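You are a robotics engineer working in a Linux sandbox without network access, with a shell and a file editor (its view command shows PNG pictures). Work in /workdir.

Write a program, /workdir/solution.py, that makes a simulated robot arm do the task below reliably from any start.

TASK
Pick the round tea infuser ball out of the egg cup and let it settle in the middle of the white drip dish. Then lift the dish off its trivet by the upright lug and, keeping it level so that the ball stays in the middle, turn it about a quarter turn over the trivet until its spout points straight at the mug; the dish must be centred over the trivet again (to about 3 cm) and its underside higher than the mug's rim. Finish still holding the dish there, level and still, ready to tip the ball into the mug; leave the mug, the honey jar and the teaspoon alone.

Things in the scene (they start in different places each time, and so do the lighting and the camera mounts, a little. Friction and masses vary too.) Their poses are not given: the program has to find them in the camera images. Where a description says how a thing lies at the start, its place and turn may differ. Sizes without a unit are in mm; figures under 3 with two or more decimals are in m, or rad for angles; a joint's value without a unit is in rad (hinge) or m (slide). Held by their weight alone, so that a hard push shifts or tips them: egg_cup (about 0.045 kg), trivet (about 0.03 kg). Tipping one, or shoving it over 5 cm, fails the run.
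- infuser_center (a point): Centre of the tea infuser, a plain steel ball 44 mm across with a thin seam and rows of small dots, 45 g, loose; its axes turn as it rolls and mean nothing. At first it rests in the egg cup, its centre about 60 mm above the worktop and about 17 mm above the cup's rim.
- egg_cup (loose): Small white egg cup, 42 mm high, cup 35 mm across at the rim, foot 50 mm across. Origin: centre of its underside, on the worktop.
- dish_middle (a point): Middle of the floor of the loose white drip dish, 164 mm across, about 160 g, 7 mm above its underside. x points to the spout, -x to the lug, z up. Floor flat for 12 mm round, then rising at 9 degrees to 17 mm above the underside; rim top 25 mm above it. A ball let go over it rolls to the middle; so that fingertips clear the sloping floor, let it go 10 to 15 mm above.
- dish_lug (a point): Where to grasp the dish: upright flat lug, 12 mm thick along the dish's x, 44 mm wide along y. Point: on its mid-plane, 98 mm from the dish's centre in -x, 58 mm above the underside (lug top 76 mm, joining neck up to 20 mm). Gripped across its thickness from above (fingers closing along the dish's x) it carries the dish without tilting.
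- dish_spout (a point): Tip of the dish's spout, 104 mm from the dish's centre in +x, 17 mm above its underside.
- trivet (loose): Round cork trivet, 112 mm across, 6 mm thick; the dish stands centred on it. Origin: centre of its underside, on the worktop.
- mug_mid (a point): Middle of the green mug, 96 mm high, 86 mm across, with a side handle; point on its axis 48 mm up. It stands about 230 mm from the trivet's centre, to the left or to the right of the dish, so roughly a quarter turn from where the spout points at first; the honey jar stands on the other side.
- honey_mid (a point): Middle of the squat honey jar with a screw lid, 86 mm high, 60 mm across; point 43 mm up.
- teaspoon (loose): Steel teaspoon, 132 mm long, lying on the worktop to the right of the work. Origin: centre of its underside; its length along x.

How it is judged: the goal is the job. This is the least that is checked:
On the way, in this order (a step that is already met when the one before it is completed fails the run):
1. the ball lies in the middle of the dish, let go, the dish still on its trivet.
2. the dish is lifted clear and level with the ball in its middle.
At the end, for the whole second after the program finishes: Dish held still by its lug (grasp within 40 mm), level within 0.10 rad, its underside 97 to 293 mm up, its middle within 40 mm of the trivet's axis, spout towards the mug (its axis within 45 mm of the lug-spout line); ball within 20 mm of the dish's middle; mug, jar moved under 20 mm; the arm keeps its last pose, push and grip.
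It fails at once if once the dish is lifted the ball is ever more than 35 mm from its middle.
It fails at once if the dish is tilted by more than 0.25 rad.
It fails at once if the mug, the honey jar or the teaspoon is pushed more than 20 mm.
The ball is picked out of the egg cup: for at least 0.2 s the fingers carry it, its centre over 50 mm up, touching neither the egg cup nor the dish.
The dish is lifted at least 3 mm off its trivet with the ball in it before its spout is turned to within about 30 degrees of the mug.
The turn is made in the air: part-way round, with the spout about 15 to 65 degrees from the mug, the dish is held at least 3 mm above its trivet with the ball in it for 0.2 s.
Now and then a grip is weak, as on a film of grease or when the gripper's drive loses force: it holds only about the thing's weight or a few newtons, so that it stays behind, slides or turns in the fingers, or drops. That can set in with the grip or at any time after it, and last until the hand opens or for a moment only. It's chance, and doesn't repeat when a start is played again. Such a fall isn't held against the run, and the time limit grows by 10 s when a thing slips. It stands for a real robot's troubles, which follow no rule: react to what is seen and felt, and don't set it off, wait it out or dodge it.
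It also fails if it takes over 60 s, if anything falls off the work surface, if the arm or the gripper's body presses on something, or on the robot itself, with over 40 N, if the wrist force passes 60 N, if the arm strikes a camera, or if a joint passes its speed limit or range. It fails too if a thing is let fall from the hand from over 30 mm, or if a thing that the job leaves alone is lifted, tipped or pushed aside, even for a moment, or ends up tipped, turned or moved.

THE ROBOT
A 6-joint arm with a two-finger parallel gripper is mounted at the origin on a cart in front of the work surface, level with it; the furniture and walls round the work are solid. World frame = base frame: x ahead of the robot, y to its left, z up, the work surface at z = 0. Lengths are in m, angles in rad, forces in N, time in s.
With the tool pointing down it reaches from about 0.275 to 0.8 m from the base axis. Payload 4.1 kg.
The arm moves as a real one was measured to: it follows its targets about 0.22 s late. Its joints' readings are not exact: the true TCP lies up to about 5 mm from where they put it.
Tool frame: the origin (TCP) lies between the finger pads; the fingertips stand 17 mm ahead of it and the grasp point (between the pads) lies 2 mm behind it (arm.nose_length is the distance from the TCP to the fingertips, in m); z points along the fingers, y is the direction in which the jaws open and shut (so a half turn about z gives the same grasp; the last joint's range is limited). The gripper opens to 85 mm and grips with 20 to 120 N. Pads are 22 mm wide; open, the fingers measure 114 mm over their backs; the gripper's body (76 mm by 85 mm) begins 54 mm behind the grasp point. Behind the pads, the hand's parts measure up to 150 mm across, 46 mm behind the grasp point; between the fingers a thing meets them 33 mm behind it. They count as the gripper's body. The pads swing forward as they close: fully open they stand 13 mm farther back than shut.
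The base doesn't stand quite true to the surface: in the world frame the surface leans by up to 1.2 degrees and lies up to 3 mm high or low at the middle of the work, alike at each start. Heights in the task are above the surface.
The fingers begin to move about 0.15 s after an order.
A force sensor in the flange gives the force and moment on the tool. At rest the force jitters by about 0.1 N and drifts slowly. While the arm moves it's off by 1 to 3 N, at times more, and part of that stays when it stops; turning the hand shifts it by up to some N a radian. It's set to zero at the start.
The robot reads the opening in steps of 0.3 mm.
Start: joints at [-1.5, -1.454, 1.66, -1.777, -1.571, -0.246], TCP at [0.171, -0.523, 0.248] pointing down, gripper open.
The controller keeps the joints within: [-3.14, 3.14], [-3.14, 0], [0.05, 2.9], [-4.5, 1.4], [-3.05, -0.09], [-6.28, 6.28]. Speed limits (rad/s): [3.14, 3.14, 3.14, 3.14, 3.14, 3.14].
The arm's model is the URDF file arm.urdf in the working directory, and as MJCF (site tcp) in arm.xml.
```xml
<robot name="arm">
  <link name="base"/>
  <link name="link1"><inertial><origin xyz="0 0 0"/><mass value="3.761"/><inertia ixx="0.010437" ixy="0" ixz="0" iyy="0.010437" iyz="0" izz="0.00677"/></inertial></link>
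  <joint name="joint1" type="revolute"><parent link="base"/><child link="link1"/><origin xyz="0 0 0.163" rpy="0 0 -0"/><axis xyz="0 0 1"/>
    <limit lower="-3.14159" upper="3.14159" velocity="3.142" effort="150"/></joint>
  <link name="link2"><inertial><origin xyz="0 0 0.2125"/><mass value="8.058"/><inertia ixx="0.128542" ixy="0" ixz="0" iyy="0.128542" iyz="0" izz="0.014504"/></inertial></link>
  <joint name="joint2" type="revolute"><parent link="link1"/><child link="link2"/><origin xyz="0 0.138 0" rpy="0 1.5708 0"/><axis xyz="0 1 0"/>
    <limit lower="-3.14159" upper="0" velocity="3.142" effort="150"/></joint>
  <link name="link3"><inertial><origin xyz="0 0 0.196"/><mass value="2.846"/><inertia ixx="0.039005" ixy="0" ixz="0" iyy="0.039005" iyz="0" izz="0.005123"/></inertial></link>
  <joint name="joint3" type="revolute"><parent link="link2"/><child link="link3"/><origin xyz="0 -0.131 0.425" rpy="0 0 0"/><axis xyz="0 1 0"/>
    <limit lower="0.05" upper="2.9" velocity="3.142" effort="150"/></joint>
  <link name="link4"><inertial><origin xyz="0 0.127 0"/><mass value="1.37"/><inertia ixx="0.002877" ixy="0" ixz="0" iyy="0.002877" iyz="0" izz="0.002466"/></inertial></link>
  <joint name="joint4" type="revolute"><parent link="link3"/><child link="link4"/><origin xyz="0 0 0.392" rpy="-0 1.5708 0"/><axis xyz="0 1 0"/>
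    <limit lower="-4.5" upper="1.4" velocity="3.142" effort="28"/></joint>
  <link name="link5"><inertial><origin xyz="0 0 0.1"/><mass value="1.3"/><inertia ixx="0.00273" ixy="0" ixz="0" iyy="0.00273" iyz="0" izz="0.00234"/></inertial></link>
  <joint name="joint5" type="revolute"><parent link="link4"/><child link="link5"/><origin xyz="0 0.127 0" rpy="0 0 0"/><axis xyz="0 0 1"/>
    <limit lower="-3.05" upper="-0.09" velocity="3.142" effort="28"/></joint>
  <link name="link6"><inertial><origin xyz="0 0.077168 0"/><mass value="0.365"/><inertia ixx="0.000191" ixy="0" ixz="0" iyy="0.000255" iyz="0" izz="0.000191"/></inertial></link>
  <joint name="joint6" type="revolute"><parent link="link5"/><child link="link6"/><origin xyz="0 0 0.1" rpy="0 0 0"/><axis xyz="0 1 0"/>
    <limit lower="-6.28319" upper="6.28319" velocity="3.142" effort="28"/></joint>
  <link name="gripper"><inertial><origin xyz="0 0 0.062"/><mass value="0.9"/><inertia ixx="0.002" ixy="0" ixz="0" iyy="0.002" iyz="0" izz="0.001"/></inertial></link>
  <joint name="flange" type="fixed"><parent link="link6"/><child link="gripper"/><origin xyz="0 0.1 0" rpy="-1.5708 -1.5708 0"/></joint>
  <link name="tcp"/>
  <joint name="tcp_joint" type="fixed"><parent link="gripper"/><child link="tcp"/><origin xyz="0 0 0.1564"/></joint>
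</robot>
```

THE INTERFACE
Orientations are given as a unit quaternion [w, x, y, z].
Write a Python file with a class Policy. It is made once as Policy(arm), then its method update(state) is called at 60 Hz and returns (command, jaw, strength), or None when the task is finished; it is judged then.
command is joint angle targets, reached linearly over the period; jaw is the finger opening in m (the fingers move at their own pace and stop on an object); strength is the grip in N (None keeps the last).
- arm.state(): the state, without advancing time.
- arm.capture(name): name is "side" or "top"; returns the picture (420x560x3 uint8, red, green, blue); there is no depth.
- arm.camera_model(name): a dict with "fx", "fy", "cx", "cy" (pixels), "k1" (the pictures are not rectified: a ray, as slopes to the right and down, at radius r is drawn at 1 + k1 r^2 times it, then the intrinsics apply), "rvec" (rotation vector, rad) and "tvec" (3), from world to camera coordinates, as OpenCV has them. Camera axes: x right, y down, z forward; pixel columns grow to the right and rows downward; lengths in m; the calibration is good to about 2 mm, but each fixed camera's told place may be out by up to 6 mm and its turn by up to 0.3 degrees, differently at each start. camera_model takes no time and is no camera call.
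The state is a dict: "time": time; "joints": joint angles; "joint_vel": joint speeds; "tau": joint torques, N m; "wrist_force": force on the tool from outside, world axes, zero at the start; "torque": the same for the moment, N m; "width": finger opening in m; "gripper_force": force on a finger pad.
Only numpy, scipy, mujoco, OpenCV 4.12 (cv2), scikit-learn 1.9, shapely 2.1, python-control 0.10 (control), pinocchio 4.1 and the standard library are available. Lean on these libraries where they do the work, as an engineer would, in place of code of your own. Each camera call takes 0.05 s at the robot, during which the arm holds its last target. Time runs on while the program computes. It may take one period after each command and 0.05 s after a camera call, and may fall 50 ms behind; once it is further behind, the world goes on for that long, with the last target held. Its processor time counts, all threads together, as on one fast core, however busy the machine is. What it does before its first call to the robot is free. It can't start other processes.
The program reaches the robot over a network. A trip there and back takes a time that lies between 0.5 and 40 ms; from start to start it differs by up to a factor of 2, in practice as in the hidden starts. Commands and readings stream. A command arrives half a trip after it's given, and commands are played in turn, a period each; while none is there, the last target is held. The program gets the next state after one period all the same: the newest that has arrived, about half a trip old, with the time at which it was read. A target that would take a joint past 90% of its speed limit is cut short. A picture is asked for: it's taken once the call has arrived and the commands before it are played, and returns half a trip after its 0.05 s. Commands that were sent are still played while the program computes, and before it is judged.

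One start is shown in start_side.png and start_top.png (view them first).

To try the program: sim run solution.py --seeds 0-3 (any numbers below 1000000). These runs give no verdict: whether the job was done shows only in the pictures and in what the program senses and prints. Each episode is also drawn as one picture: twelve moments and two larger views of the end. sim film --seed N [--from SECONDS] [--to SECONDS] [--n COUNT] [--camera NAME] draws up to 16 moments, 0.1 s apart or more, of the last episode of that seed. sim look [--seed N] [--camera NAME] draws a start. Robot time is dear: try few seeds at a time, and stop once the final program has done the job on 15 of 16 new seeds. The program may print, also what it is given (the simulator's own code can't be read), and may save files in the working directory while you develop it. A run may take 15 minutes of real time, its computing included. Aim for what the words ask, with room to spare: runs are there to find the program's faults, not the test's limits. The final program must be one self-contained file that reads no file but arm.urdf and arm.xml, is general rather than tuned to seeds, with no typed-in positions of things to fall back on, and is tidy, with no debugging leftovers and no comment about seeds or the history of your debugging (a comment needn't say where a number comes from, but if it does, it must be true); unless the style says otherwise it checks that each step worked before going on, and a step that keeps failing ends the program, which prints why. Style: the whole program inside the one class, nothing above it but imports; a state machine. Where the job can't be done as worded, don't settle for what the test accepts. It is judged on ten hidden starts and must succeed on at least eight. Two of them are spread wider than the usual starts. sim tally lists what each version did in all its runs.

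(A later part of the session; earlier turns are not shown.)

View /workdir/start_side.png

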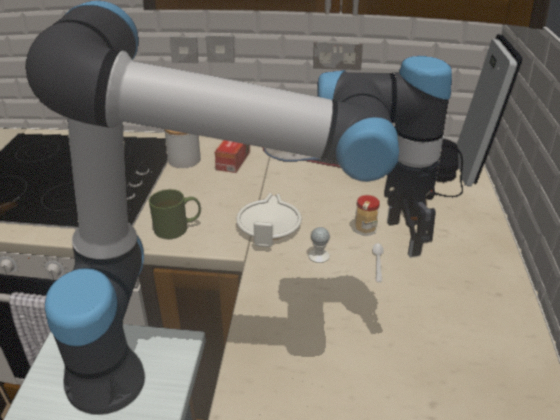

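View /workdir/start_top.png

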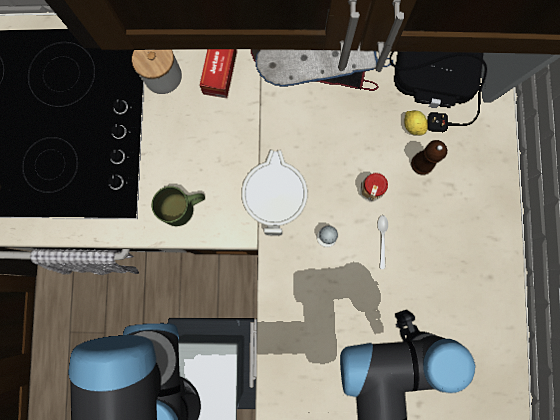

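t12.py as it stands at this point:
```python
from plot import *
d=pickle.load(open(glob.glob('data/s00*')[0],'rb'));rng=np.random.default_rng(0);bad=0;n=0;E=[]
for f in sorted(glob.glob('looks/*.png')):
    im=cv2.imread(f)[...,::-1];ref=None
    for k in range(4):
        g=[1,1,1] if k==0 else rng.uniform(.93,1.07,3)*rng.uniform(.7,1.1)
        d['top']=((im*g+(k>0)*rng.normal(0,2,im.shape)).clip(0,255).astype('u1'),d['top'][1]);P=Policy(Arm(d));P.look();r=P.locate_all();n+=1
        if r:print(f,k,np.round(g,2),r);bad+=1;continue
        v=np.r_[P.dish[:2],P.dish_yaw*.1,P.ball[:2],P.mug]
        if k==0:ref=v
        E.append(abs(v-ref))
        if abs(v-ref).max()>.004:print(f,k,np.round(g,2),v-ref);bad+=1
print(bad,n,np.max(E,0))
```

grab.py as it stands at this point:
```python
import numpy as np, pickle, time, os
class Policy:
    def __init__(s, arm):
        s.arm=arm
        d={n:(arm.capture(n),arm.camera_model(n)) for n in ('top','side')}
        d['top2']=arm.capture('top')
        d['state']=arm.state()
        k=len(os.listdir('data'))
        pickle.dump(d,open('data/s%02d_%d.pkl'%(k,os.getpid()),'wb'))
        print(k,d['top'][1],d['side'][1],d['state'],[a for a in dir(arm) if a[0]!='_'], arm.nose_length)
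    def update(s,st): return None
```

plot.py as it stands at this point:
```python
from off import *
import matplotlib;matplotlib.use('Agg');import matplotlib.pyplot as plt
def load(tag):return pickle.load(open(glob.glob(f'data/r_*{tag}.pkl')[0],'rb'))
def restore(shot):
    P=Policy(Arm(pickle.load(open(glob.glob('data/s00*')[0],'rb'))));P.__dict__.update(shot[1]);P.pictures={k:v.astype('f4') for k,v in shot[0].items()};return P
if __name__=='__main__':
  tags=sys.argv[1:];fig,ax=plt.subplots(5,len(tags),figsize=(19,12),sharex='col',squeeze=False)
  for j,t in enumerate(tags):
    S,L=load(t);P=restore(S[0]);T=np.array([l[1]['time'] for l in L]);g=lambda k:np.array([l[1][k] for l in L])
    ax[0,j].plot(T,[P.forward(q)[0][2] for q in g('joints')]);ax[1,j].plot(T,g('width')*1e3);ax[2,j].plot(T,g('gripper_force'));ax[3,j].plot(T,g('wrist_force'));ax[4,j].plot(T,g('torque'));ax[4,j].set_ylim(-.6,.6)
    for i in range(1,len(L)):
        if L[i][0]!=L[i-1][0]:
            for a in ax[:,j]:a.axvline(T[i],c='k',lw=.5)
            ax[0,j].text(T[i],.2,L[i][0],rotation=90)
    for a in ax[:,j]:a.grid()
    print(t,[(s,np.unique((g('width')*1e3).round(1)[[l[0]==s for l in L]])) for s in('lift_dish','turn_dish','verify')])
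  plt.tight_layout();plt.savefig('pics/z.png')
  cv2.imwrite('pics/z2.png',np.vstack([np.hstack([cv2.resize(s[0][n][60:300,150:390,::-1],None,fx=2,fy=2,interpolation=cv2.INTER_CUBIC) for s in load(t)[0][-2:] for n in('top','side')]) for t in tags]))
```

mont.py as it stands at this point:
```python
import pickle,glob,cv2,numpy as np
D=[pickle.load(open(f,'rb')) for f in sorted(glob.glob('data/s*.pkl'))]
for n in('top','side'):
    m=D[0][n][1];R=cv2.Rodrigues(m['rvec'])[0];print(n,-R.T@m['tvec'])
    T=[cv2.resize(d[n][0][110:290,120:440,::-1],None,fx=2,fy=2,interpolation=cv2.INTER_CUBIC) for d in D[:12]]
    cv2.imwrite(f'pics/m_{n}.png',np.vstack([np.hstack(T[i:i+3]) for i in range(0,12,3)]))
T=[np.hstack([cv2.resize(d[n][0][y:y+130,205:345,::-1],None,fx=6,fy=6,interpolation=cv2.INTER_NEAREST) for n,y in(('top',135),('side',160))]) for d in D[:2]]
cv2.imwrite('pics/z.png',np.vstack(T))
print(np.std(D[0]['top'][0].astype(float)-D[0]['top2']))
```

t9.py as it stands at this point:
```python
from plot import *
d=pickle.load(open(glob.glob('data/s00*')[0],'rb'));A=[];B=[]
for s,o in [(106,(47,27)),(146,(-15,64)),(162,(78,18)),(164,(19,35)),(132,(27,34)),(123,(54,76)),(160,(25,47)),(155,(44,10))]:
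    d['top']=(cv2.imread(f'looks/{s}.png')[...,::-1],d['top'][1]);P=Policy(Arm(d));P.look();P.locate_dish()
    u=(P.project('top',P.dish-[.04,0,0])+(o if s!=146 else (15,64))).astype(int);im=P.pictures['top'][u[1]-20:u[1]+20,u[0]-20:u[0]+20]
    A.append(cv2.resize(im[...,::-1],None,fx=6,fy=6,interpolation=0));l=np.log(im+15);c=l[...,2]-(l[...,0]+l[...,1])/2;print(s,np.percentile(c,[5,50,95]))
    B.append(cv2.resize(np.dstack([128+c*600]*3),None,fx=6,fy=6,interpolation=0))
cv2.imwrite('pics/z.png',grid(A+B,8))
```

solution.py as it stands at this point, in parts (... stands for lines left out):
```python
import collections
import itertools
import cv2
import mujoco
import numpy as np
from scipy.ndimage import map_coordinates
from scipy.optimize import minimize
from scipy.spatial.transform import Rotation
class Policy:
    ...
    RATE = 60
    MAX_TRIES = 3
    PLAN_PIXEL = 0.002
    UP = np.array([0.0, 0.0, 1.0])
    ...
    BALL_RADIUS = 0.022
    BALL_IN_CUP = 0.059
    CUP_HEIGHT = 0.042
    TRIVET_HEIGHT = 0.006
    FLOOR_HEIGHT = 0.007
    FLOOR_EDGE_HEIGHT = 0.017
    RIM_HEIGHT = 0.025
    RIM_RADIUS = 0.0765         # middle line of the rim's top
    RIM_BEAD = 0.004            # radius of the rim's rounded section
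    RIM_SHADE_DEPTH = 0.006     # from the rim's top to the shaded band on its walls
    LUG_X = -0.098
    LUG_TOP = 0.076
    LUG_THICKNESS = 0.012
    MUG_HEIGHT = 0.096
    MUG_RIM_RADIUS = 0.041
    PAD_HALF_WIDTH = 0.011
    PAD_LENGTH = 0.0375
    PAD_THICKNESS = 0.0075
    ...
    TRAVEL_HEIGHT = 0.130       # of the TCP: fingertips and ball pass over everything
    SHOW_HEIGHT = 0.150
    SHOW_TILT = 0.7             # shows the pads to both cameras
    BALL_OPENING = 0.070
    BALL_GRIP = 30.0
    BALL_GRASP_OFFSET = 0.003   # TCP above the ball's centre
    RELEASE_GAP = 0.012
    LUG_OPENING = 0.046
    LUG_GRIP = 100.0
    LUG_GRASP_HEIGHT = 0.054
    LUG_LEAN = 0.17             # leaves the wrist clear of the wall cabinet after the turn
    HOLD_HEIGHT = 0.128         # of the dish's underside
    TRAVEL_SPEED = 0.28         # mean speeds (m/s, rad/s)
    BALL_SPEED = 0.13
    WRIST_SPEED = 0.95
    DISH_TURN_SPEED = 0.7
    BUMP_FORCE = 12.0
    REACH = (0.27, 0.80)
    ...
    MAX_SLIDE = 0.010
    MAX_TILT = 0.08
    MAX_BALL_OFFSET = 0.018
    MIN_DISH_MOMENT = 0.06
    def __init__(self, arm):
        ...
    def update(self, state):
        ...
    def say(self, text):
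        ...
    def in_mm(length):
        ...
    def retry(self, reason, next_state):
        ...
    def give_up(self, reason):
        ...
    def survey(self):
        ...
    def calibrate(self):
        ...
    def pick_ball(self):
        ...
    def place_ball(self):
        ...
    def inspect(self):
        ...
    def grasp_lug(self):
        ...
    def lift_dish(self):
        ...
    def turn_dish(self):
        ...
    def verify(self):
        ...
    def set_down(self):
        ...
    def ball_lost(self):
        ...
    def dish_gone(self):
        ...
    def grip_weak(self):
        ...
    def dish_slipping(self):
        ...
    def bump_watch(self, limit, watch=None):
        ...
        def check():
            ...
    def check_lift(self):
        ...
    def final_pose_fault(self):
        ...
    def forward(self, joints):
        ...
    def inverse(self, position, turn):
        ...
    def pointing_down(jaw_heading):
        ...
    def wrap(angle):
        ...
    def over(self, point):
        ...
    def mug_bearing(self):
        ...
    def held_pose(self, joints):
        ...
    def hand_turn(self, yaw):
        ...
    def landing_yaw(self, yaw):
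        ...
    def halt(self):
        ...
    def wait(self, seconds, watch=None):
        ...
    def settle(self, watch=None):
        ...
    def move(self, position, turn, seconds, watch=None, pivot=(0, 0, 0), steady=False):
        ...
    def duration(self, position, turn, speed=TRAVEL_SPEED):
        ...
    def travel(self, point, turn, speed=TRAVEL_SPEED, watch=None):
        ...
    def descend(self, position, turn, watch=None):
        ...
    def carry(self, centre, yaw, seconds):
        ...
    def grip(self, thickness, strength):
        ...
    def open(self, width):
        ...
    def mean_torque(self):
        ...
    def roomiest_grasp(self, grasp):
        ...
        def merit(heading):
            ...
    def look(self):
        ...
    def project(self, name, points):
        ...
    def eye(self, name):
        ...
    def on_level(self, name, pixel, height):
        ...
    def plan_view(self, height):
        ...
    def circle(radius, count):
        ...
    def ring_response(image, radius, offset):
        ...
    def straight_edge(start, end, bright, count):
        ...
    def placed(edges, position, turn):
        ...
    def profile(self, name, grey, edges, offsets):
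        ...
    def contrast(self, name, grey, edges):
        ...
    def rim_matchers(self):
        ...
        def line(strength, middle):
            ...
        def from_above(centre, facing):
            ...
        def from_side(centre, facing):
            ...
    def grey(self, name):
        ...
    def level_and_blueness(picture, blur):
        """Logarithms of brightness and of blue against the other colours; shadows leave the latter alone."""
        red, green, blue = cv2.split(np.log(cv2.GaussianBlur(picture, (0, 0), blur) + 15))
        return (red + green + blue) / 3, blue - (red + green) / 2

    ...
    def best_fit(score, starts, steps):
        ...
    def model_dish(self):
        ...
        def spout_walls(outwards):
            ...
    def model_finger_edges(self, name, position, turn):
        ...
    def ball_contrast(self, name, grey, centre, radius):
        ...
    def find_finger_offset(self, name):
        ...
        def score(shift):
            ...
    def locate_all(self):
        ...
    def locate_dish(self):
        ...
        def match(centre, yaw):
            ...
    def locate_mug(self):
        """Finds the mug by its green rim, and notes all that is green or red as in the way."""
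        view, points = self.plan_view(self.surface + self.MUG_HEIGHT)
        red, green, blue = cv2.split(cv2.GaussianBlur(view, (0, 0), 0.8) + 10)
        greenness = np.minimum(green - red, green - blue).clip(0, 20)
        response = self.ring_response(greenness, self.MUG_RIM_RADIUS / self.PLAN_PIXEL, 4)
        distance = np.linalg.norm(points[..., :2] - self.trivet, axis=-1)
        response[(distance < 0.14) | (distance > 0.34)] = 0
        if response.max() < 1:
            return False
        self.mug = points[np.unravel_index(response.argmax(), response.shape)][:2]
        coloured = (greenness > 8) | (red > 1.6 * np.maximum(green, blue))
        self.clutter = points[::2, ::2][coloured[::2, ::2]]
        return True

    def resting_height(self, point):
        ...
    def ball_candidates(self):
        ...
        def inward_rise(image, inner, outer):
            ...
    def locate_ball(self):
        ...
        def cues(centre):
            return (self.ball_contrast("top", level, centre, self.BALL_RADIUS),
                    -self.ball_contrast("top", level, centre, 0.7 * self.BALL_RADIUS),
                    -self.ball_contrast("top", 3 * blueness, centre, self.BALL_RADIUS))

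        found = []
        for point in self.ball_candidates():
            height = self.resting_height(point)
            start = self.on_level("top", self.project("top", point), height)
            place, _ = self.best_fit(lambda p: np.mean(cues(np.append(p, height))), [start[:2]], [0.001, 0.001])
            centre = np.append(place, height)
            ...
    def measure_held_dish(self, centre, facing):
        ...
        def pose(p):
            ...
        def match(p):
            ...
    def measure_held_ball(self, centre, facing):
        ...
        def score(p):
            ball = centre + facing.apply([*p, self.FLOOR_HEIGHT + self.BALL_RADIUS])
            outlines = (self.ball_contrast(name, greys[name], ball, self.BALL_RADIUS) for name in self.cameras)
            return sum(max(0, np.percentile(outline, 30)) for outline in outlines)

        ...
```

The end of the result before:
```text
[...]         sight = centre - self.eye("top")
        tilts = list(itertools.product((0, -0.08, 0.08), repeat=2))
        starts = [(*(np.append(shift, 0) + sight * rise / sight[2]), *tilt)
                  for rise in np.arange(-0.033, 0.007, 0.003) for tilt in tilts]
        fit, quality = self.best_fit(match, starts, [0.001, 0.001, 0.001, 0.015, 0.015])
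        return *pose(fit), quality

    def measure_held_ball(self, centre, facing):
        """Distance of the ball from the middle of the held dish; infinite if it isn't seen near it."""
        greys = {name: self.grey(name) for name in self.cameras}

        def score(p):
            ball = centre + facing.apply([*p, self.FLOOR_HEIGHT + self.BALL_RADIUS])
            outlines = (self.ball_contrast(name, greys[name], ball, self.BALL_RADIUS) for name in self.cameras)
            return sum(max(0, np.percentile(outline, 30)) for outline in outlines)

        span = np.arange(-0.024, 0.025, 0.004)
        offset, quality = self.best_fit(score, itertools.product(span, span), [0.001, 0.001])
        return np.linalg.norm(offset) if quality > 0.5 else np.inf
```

```bash
cd /workdir; python - <<'E'
s=open('solution.py').read()
def rep(a,b):
    global s
    assert s.count(a)==1,(a,s.count(a));s=s.replace(a,b)
rep('''        red, green, blue = cv2.split(cv2.GaussianBlur(view, (0, 0), 0.8) + 10)
''','''        distance = np.linalg.norm(points[..., :2] - self.trivet, axis=-1)
        white = np.median(view[distance < 0.05], axis=0)    # the dish's floor
        red, green, blue = cv2.split(cv2.GaussianBlur(view, (0, 0), 0.8) * (220 / white) + 10)
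''')
rep('''        distance = np.linalg.norm(points[..., :2] - self.trivet, axis=-1)
        response[''','''        response[''')
rep('''            place, _ = self.best_fit(lambda p: np.mean(cues(np.append(p, height))), [start[:2]], [0.001, 0.001])''','''            place, _ = self.best_fit(lambda p: np.mean(cues(np.append(p, height))),
                                     [start[:2]], [0.001, 0.001])''')
rep('''            outlines = (self.ball_contrast(name, greys[name], ball, self.BALL_RADIUS) for name in self.cameras)''','''            outlines = (self.ball_contrast(name, grey, ball, self.BALL_RADIUS)
                        for name, grey in greys.items())''')
rep("Logarithms of brightness and of blue against the other colours; shadows leave the latter alone.","Log brightness, and log of blue against the other colours, which shadows hardly change.")
open('solution.py','w').write(s)
E
python t12.py; python t.py | tail -1; awk 'length>112' solution.py; wc -l solution.py; sed -n 330,520p solution.py
```

```bash
cd /workdir; sim run solution.py --seeds 151; sim run solution.py --seeds 111
```

```text
looks/104.png 3 [1.02 1.   1.14] [-0.0005  0.0002  0.0042 -0.     -0.0001  0.      0.    ]
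1 280 [0.0014 0.002  0.0042 0.0004 0.0005 0.002  0.002 ]
ring, ratio, mug, ratio, yaw ratio, q [0.0547 0.2289 1.7256 0.2354 0.1832 0.5021] [0.1073 0.6139 8.2596 0.418  0.7633 0.9828] [0.4807 0.5009 0.5022 0.5352 0.5802 0.7633] [166 155 126 151 157 111]
865 solution.py
        moment = ((yield from self.mean_torque()) - self.empty_torque) @ facing.apply([0, 1, 0])
        return "the dish didn't come up with the hand" if moment < self.MIN_DISH_MOMENT else None

    def final_pose_fault(self):
        expected, facing = self.held_pose(self.sensed["joints"])
        centre, facing, match = self.measure_held_dish(expected, facing)
        if match < 0.55:
            return "can't see the dish in the hand"
        tilt = np.arccos(min(facing.apply(self.UP)[2], 1.0))
        slide = expected[2] - centre[2]
        ball_offset = self.measure_held_ball(centre, facing)
        self.say(f"dish {self.in_mm(centre[2] - self.surface)} up, slide {self.in_mm(slide)}, "
                 f"{self.in_mm(np.linalg.norm(centre[:2] - self.trivet))} off the trivet's axis, "
                 f"tilt {tilt:.3f} rad; ball {self.in_mm(ball_offset)} from its middle")
        if slide > self.MAX_SLIDE or tilt > self.MAX_TILT:
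            return "the dish has slid or tilted in the fingers"
        if ball_offset > self.MAX_BALL_OFFSET:
            return "the ball has left the middle of the dish"
        return None

    # ------------------------------------------------------------------ motion

    def forward(self, joints):
        self.data.qpos[:] = joints
        mujoco.mj_kinematics(self.model, self.data)
        site = self.data.site("tcp")
        return site.xpos.copy(), Rotation.from_matrix(site.xmat.reshape(3, 3))

    def inverse(self, position, turn):
        """Joint angles for a pose close to that of the current target."""
        joints, jacobian = self.target.copy(), np.zeros((6, 6))
        for _ in range(2):
            at, facing = self.forward(joints)
            mujoco.mj_comPos(self.model, self.data)
            mujoco.mj_jacSite(self.model, self.data, jacobian[:3], jacobian[3:], 0)
            error = np.concatenate([position - at, (turn * facing.inv()).as_rotvec()])
            joints += np.linalg.solve(jacobian.T @ jacobian + 1e-5 * np.eye(6), jacobian.T @ error)
        return np.clip(joints, *self.model.jnt_range.T)

    @staticmethod
    def pointing_down(jaw_heading):
        return Rotation.from_euler("yz", [np.pi, jaw_heading - np.pi / 2])

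    @staticmethod
    def wrap(angle):
        return (angle + np.pi) % (2 * np.pi) - np.pi

    def over(self, point):
        return np.append(point[:2], self.surface + self.TRAVEL_HEIGHT)

    def mug_bearing(self):
        dx, dy = self.mug - self.trivet
        return np.arctan2(dy, dx)

    def held_pose(self, joints):
        """Where the dish is at some joint angles, if it hasn't moved in the fingers."""
        position, turn = self.forward(joints)
        return position + turn.apply(self.dish_in_hand[0]), turn * self.dish_in_hand[1]

    def hand_turn(self, yaw):
        """The hand's turn that holds the dish level at a heading."""
        return Rotation.from_euler("z", yaw) * self.dish_in_hand[1].inv()

    def landing_yaw(self, yaw):
        """The nearest heading on the way back to the first that keeps the lug off the egg cup."""
        for landing in yaw + np.linspace(0, self.wrap(self.rest_yaw - yaw), 20):
            lug = self.trivet + self.LUG_X * np.array([np.cos(landing), np.sin(landing)])
            if np.linalg.norm(lug - self.cup) > 0.075:
                break
        return landing

    def halt(self):
        self.target = np.array(self.sensed["joints"])

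    def wait(self, seconds, watch=None):
        for _ in range(round(seconds * self.RATE)):
            yield
            alarm = watch and watch()
            if alarm:
                return alarm
        return None

    def settle(self, watch=None):
        """Waits for the arm to catch up with its target; stops early on what watch reports."""
        for _ in range(self.RATE):
            alarm = watch and watch()
            if alarm or np.abs(self.sensed["joints"] - self.target).max() < 5e-4:
                return alarm
            yield
        return None

    def move(self, position, turn, seconds, watch=None, pivot=(0, 0, 0), steady=False):
        """Takes the tool-frame point pivot straight to position, with least jerk or at a steady speed.

        Stops as soon as watch reports something, and returns that.
        """
        start, facing = self.forward(self.target)
        start = start + facing.apply(pivot)
        swing = (turn * facing.inv()).as_rotvec()
        for t in np.linspace(0, 1, round(seconds * self.RATE) + 1)[1:]:
            alarm = watch and watch()
            if alarm:
                return alarm
            s = t if steady else t ** 3 * (10 - 15 * t + 6 * t * t)
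            now = Rotation.from_rotvec(s * swing) * facing
            self.target = self.inverse(start + s * (position - start) - now.apply(pivot), now)
            yield
        return None

    def duration(self, position, turn, speed=TRAVEL_SPEED):
        """Time for a move; the wrist has to make the hand's turn and undo that of the base."""
        start, facing = self.forward(self.target)
        base = np.arctan2(position[1], position[0]) - np.arctan2(start[1], start[0])
        wrist = np.linalg.norm((turn * facing.inv()).as_rotvec() - base * self.UP)
        return max(0.6, np.linalg.norm(position - start) / speed, wrist / self.WRIST_SPEED)

    def travel(self, point, turn, speed=TRAVEL_SPEED, watch=None):
        """Moves to travel height over a point."""
        seconds = self.duration(self.over(point), turn, speed)
        return (yield from self.move(self.over(point), turn, seconds, watch))

    def descend(self, position, turn, watch=None):
        """Moves down and settles; halts on meeting something, and returns what went wrong."""
        watch = self.bump_watch(self.BUMP_FORCE, watch)
        trouble = (yield from self.move(position, turn, 1.2, watch)) or (yield from self.settle(watch))
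        if trouble:
            self.halt()
        return trouble

    def carry(self, centre, yaw, seconds):
        """Moves the held dish, level, to a place and heading; returns what went wrong."""
        return (yield from self.move(centre, self.hand_turn(yaw), seconds,
                                     self.dish_slipping, self.dish_in_hand[0]))

    def grip(self, thickness, strength):
        """Shuts the fingers on a thing and waits until they stop; returns what went wrong."""
        self.jaw, self.strength = 0.0, strength
        yield from self.wait(0.35)
        for _ in range(10):
            width = self.sensed["width"]
            yield from self.wait(0.15)
            if abs(self.sensed["width"] - width) < 0.0005:
                break
        if abs(self.sensed["width"] - thickness) > 0.005:
            return "the fingers stopped at the wrong opening"
        return self.grip_weak()

    def open(self, width):
        self.jaw = width
        for _ in range(self.RATE):
            if self.sensed["width"] > width - 0.003:
                break
            yield

    def mean_torque(self):
        samples = []
        for _ in range(8):
            samples.append(self.sensed["torque"])
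            yield
        return np.mean(samples, axis=0)

    def roomiest_grasp(self, grasp):
        """The downward hand pose at grasp whose open fingers keep farthest from other things."""
        dish = Rotation.from_euler("z", self.dish_yaw)
        rim = np.vstack([self.circle(0.082, 48), [0.104, 0, 0]]) + self.RIM_HEIGHT * self.UP
        lug = list(itertools.product((self.LUG_X - 0.006, self.LUG_X + 0.006),
                                     np.linspace(-0.022, 0.022, 5), [self.LUG_TOP]))
        points = [self.clutter, self.dish + dish.apply(np.vstack([rim, lug]))]
        if np.linalg.norm(grasp[:2] - self.cup) > 0.015:
            points.append(self.circle(0.025, 16) + [*self.cup, self.surface + self.CUP_HEIGHT])
        points = np.vstack(points) - grasp
        points = points[points[:, 2] > -0.022]
        # The hand's outline widens from the pads to the knuckles and the body.
        half_span = np.interp(points[:, 2], [0.010, 0.040], [self.BALL_OPENING / 2 + 0.015, 0.075])
        half_width = np.interp(points[:, 2], [0.010, 0.040, 0.050], [0.012, 0.020, 0.038])
        jaw_axis = self.forward(self.target)[1].apply([0, 1, 0])
        current = np.arctan2(jaw_axis[1], jaw_axis[0])

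        def merit(heading):
            local = np.abs(Rotation.from_euler("z", -heading).apply(points))
            gaps = np.maximum(local[:, 0] - half_span, local[:, 1] - half_width)
            return gaps.min(initial=0.025) - 0.002 * abs(self.wrap(heading - current))

        return self.pointing_down(max(np.pi + np.radians(np.arange(-90, 90, 10)), key=merit))

    # ------------------------------------------------------------------ camera geometry

    def look(self):
        self.pictures = {name: self.arm.capture(name).astype(np.float32) for name in self.cameras}

    def project(self, name, points):
```

```text
seed 151: ran (25.22 s, 1.23 s of it while the program computed)
  peaks (forces smoothed over 0.04 s; joint_speed as a share of its limit): {'wrist_N': 3.08, 'joint_speed': 0.56}
  printed:
      2.6 s  calibrate: dish at [502, -248, -1] mm, heading -0.31 rad; ball at [461, -378, 52] mm; mug at [592, -18] mm
     13.3 s  inspect: dish at [502, -248, -1] mm, heading -0.31 rad; ball 2 mm from its middle
     23.5 s  verify: dish 126 mm up, slide 2 mm, 4 mm off the trivet's axis, tilt 0.025 rad; ball 8 mm from its middle
seed 151 drawn, picture: /workdir/pics/film_34_151.png
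1 run
seed 111: ran (26.22 s, 1.27 s of it while the program computed)
  peaks (forces smoothed over 0.04 s; joint_speed as a share of its limit): {'wrist_N': 3.53, 'joint_speed': 0.45}
  printed:
      2.6 s  calibrate: dish at [518, -205, 1] mm, heading 0.29 rad; ball at [429, -353, 54] mm; mug at [526, -414] mm
     13.9 s  inspect: dish at [518, -205, 1] mm, heading 0.29 rad; ball 1 mm from its middle
     24.5 s  verify: dish 129 mm up, slide -1 mm, 3 mm off the trivet's axis, tilt 0.068 rad; ball 8 mm from its middle
seed 111 drawn, picture: /workdir/pics/film_35_111.png
1 run
```

View /workdir/pics/film_35_111.png

```bash
cd /workdir; sim run grab.py --seeds 111 | cut -c1-150; cat > t13.py <<'E'
from plot import *
import os
f=max(glob.glob('data/s*.pkl'),key=os.path.getmtime);print(f);P=Policy(Arm(pickle.load(open(f,'rb'))));P.look();P.locate_dish();print(P.dish,P.dish_yaw)
fa,fs=P.rim_matchers();g=P.grey('top');b=P.level_and_blueness(P.pictures['top'],.6)[1];ys=np.arange(-.4,.8,.005);R=lambda y:Rotation.from_euler('z',y)
fig,ax=plt.subplots(1,3,figsize=(20,7));v=np.array([fa(P.dish,R(y)) for y in ys]);ax[0].plot(ys,(v-np.median(v))*10)
ax[0].plot(ys,[P.contrast('top',g,P.placed(P.spout,P.dish,R(y))).mean() for y in ys]);ax[0].plot(ys,[4*P.contrast('top',b,P.placed(P.spout,P.dish,R(y))).mean() for y in ys]);ax[0].grid()
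ax[1].imshow(crop(P,'top',P.dish,P.placed(P.rim,P.dish,R(P.dish_yaw))[:,0],55,8)[...,::-1]);u=P.project('top',P.dish).astype(int);ax[2].imshow(b[u[1]-55:u[1]+55,u[0]-55:u[0]+55],cmap='gray')
plt.tight_layout();plt.savefig('pics/z.png',dpi=90)
E
python t13.py
```

View /workdir/pics/z.png

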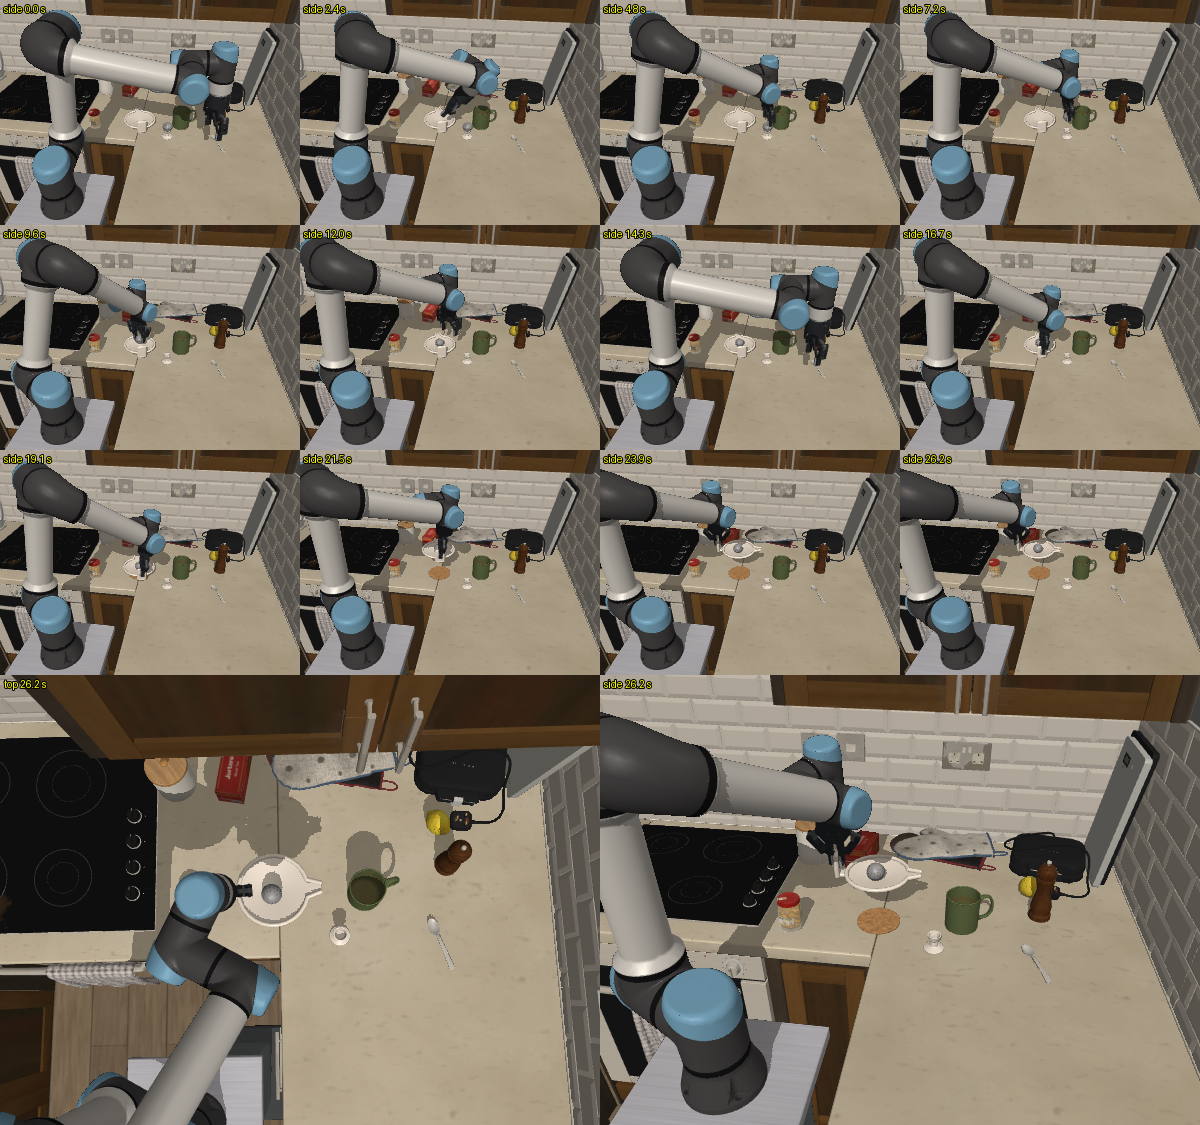

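```text
seed 111: ran (1.47 s)
  peaks (forces smoothed over 0.04 s; joint_speed as a share of its limit): {'wrist_N': 0.02, 'joint_speed': 0.0}
  printed:
    33 {'fx': 559.8733953680954, 'fy': 559.8733953680954, 'cx': 281.8154703193879, 'cy': 202.9344269136206, 'k1': -0.07355203708329033, 'rvec': array(
           -0.00038658]), 'tau': array([ 2.02264769e-01, -2.73689417e+01, -2.27715940e+01, -2.54115215e+00,
            1.79386743e-02,  1.39788713e-02]), 'wrist_force': array([0.16147781, 0.00875142, 0.0713658 ]), 'torque': array([0.00687707, 0.00247604, 0.
1 run
data/s33_3298.pkl
[ 0.5189 -0.2107  0.006 ] 0.2915717879527098
```

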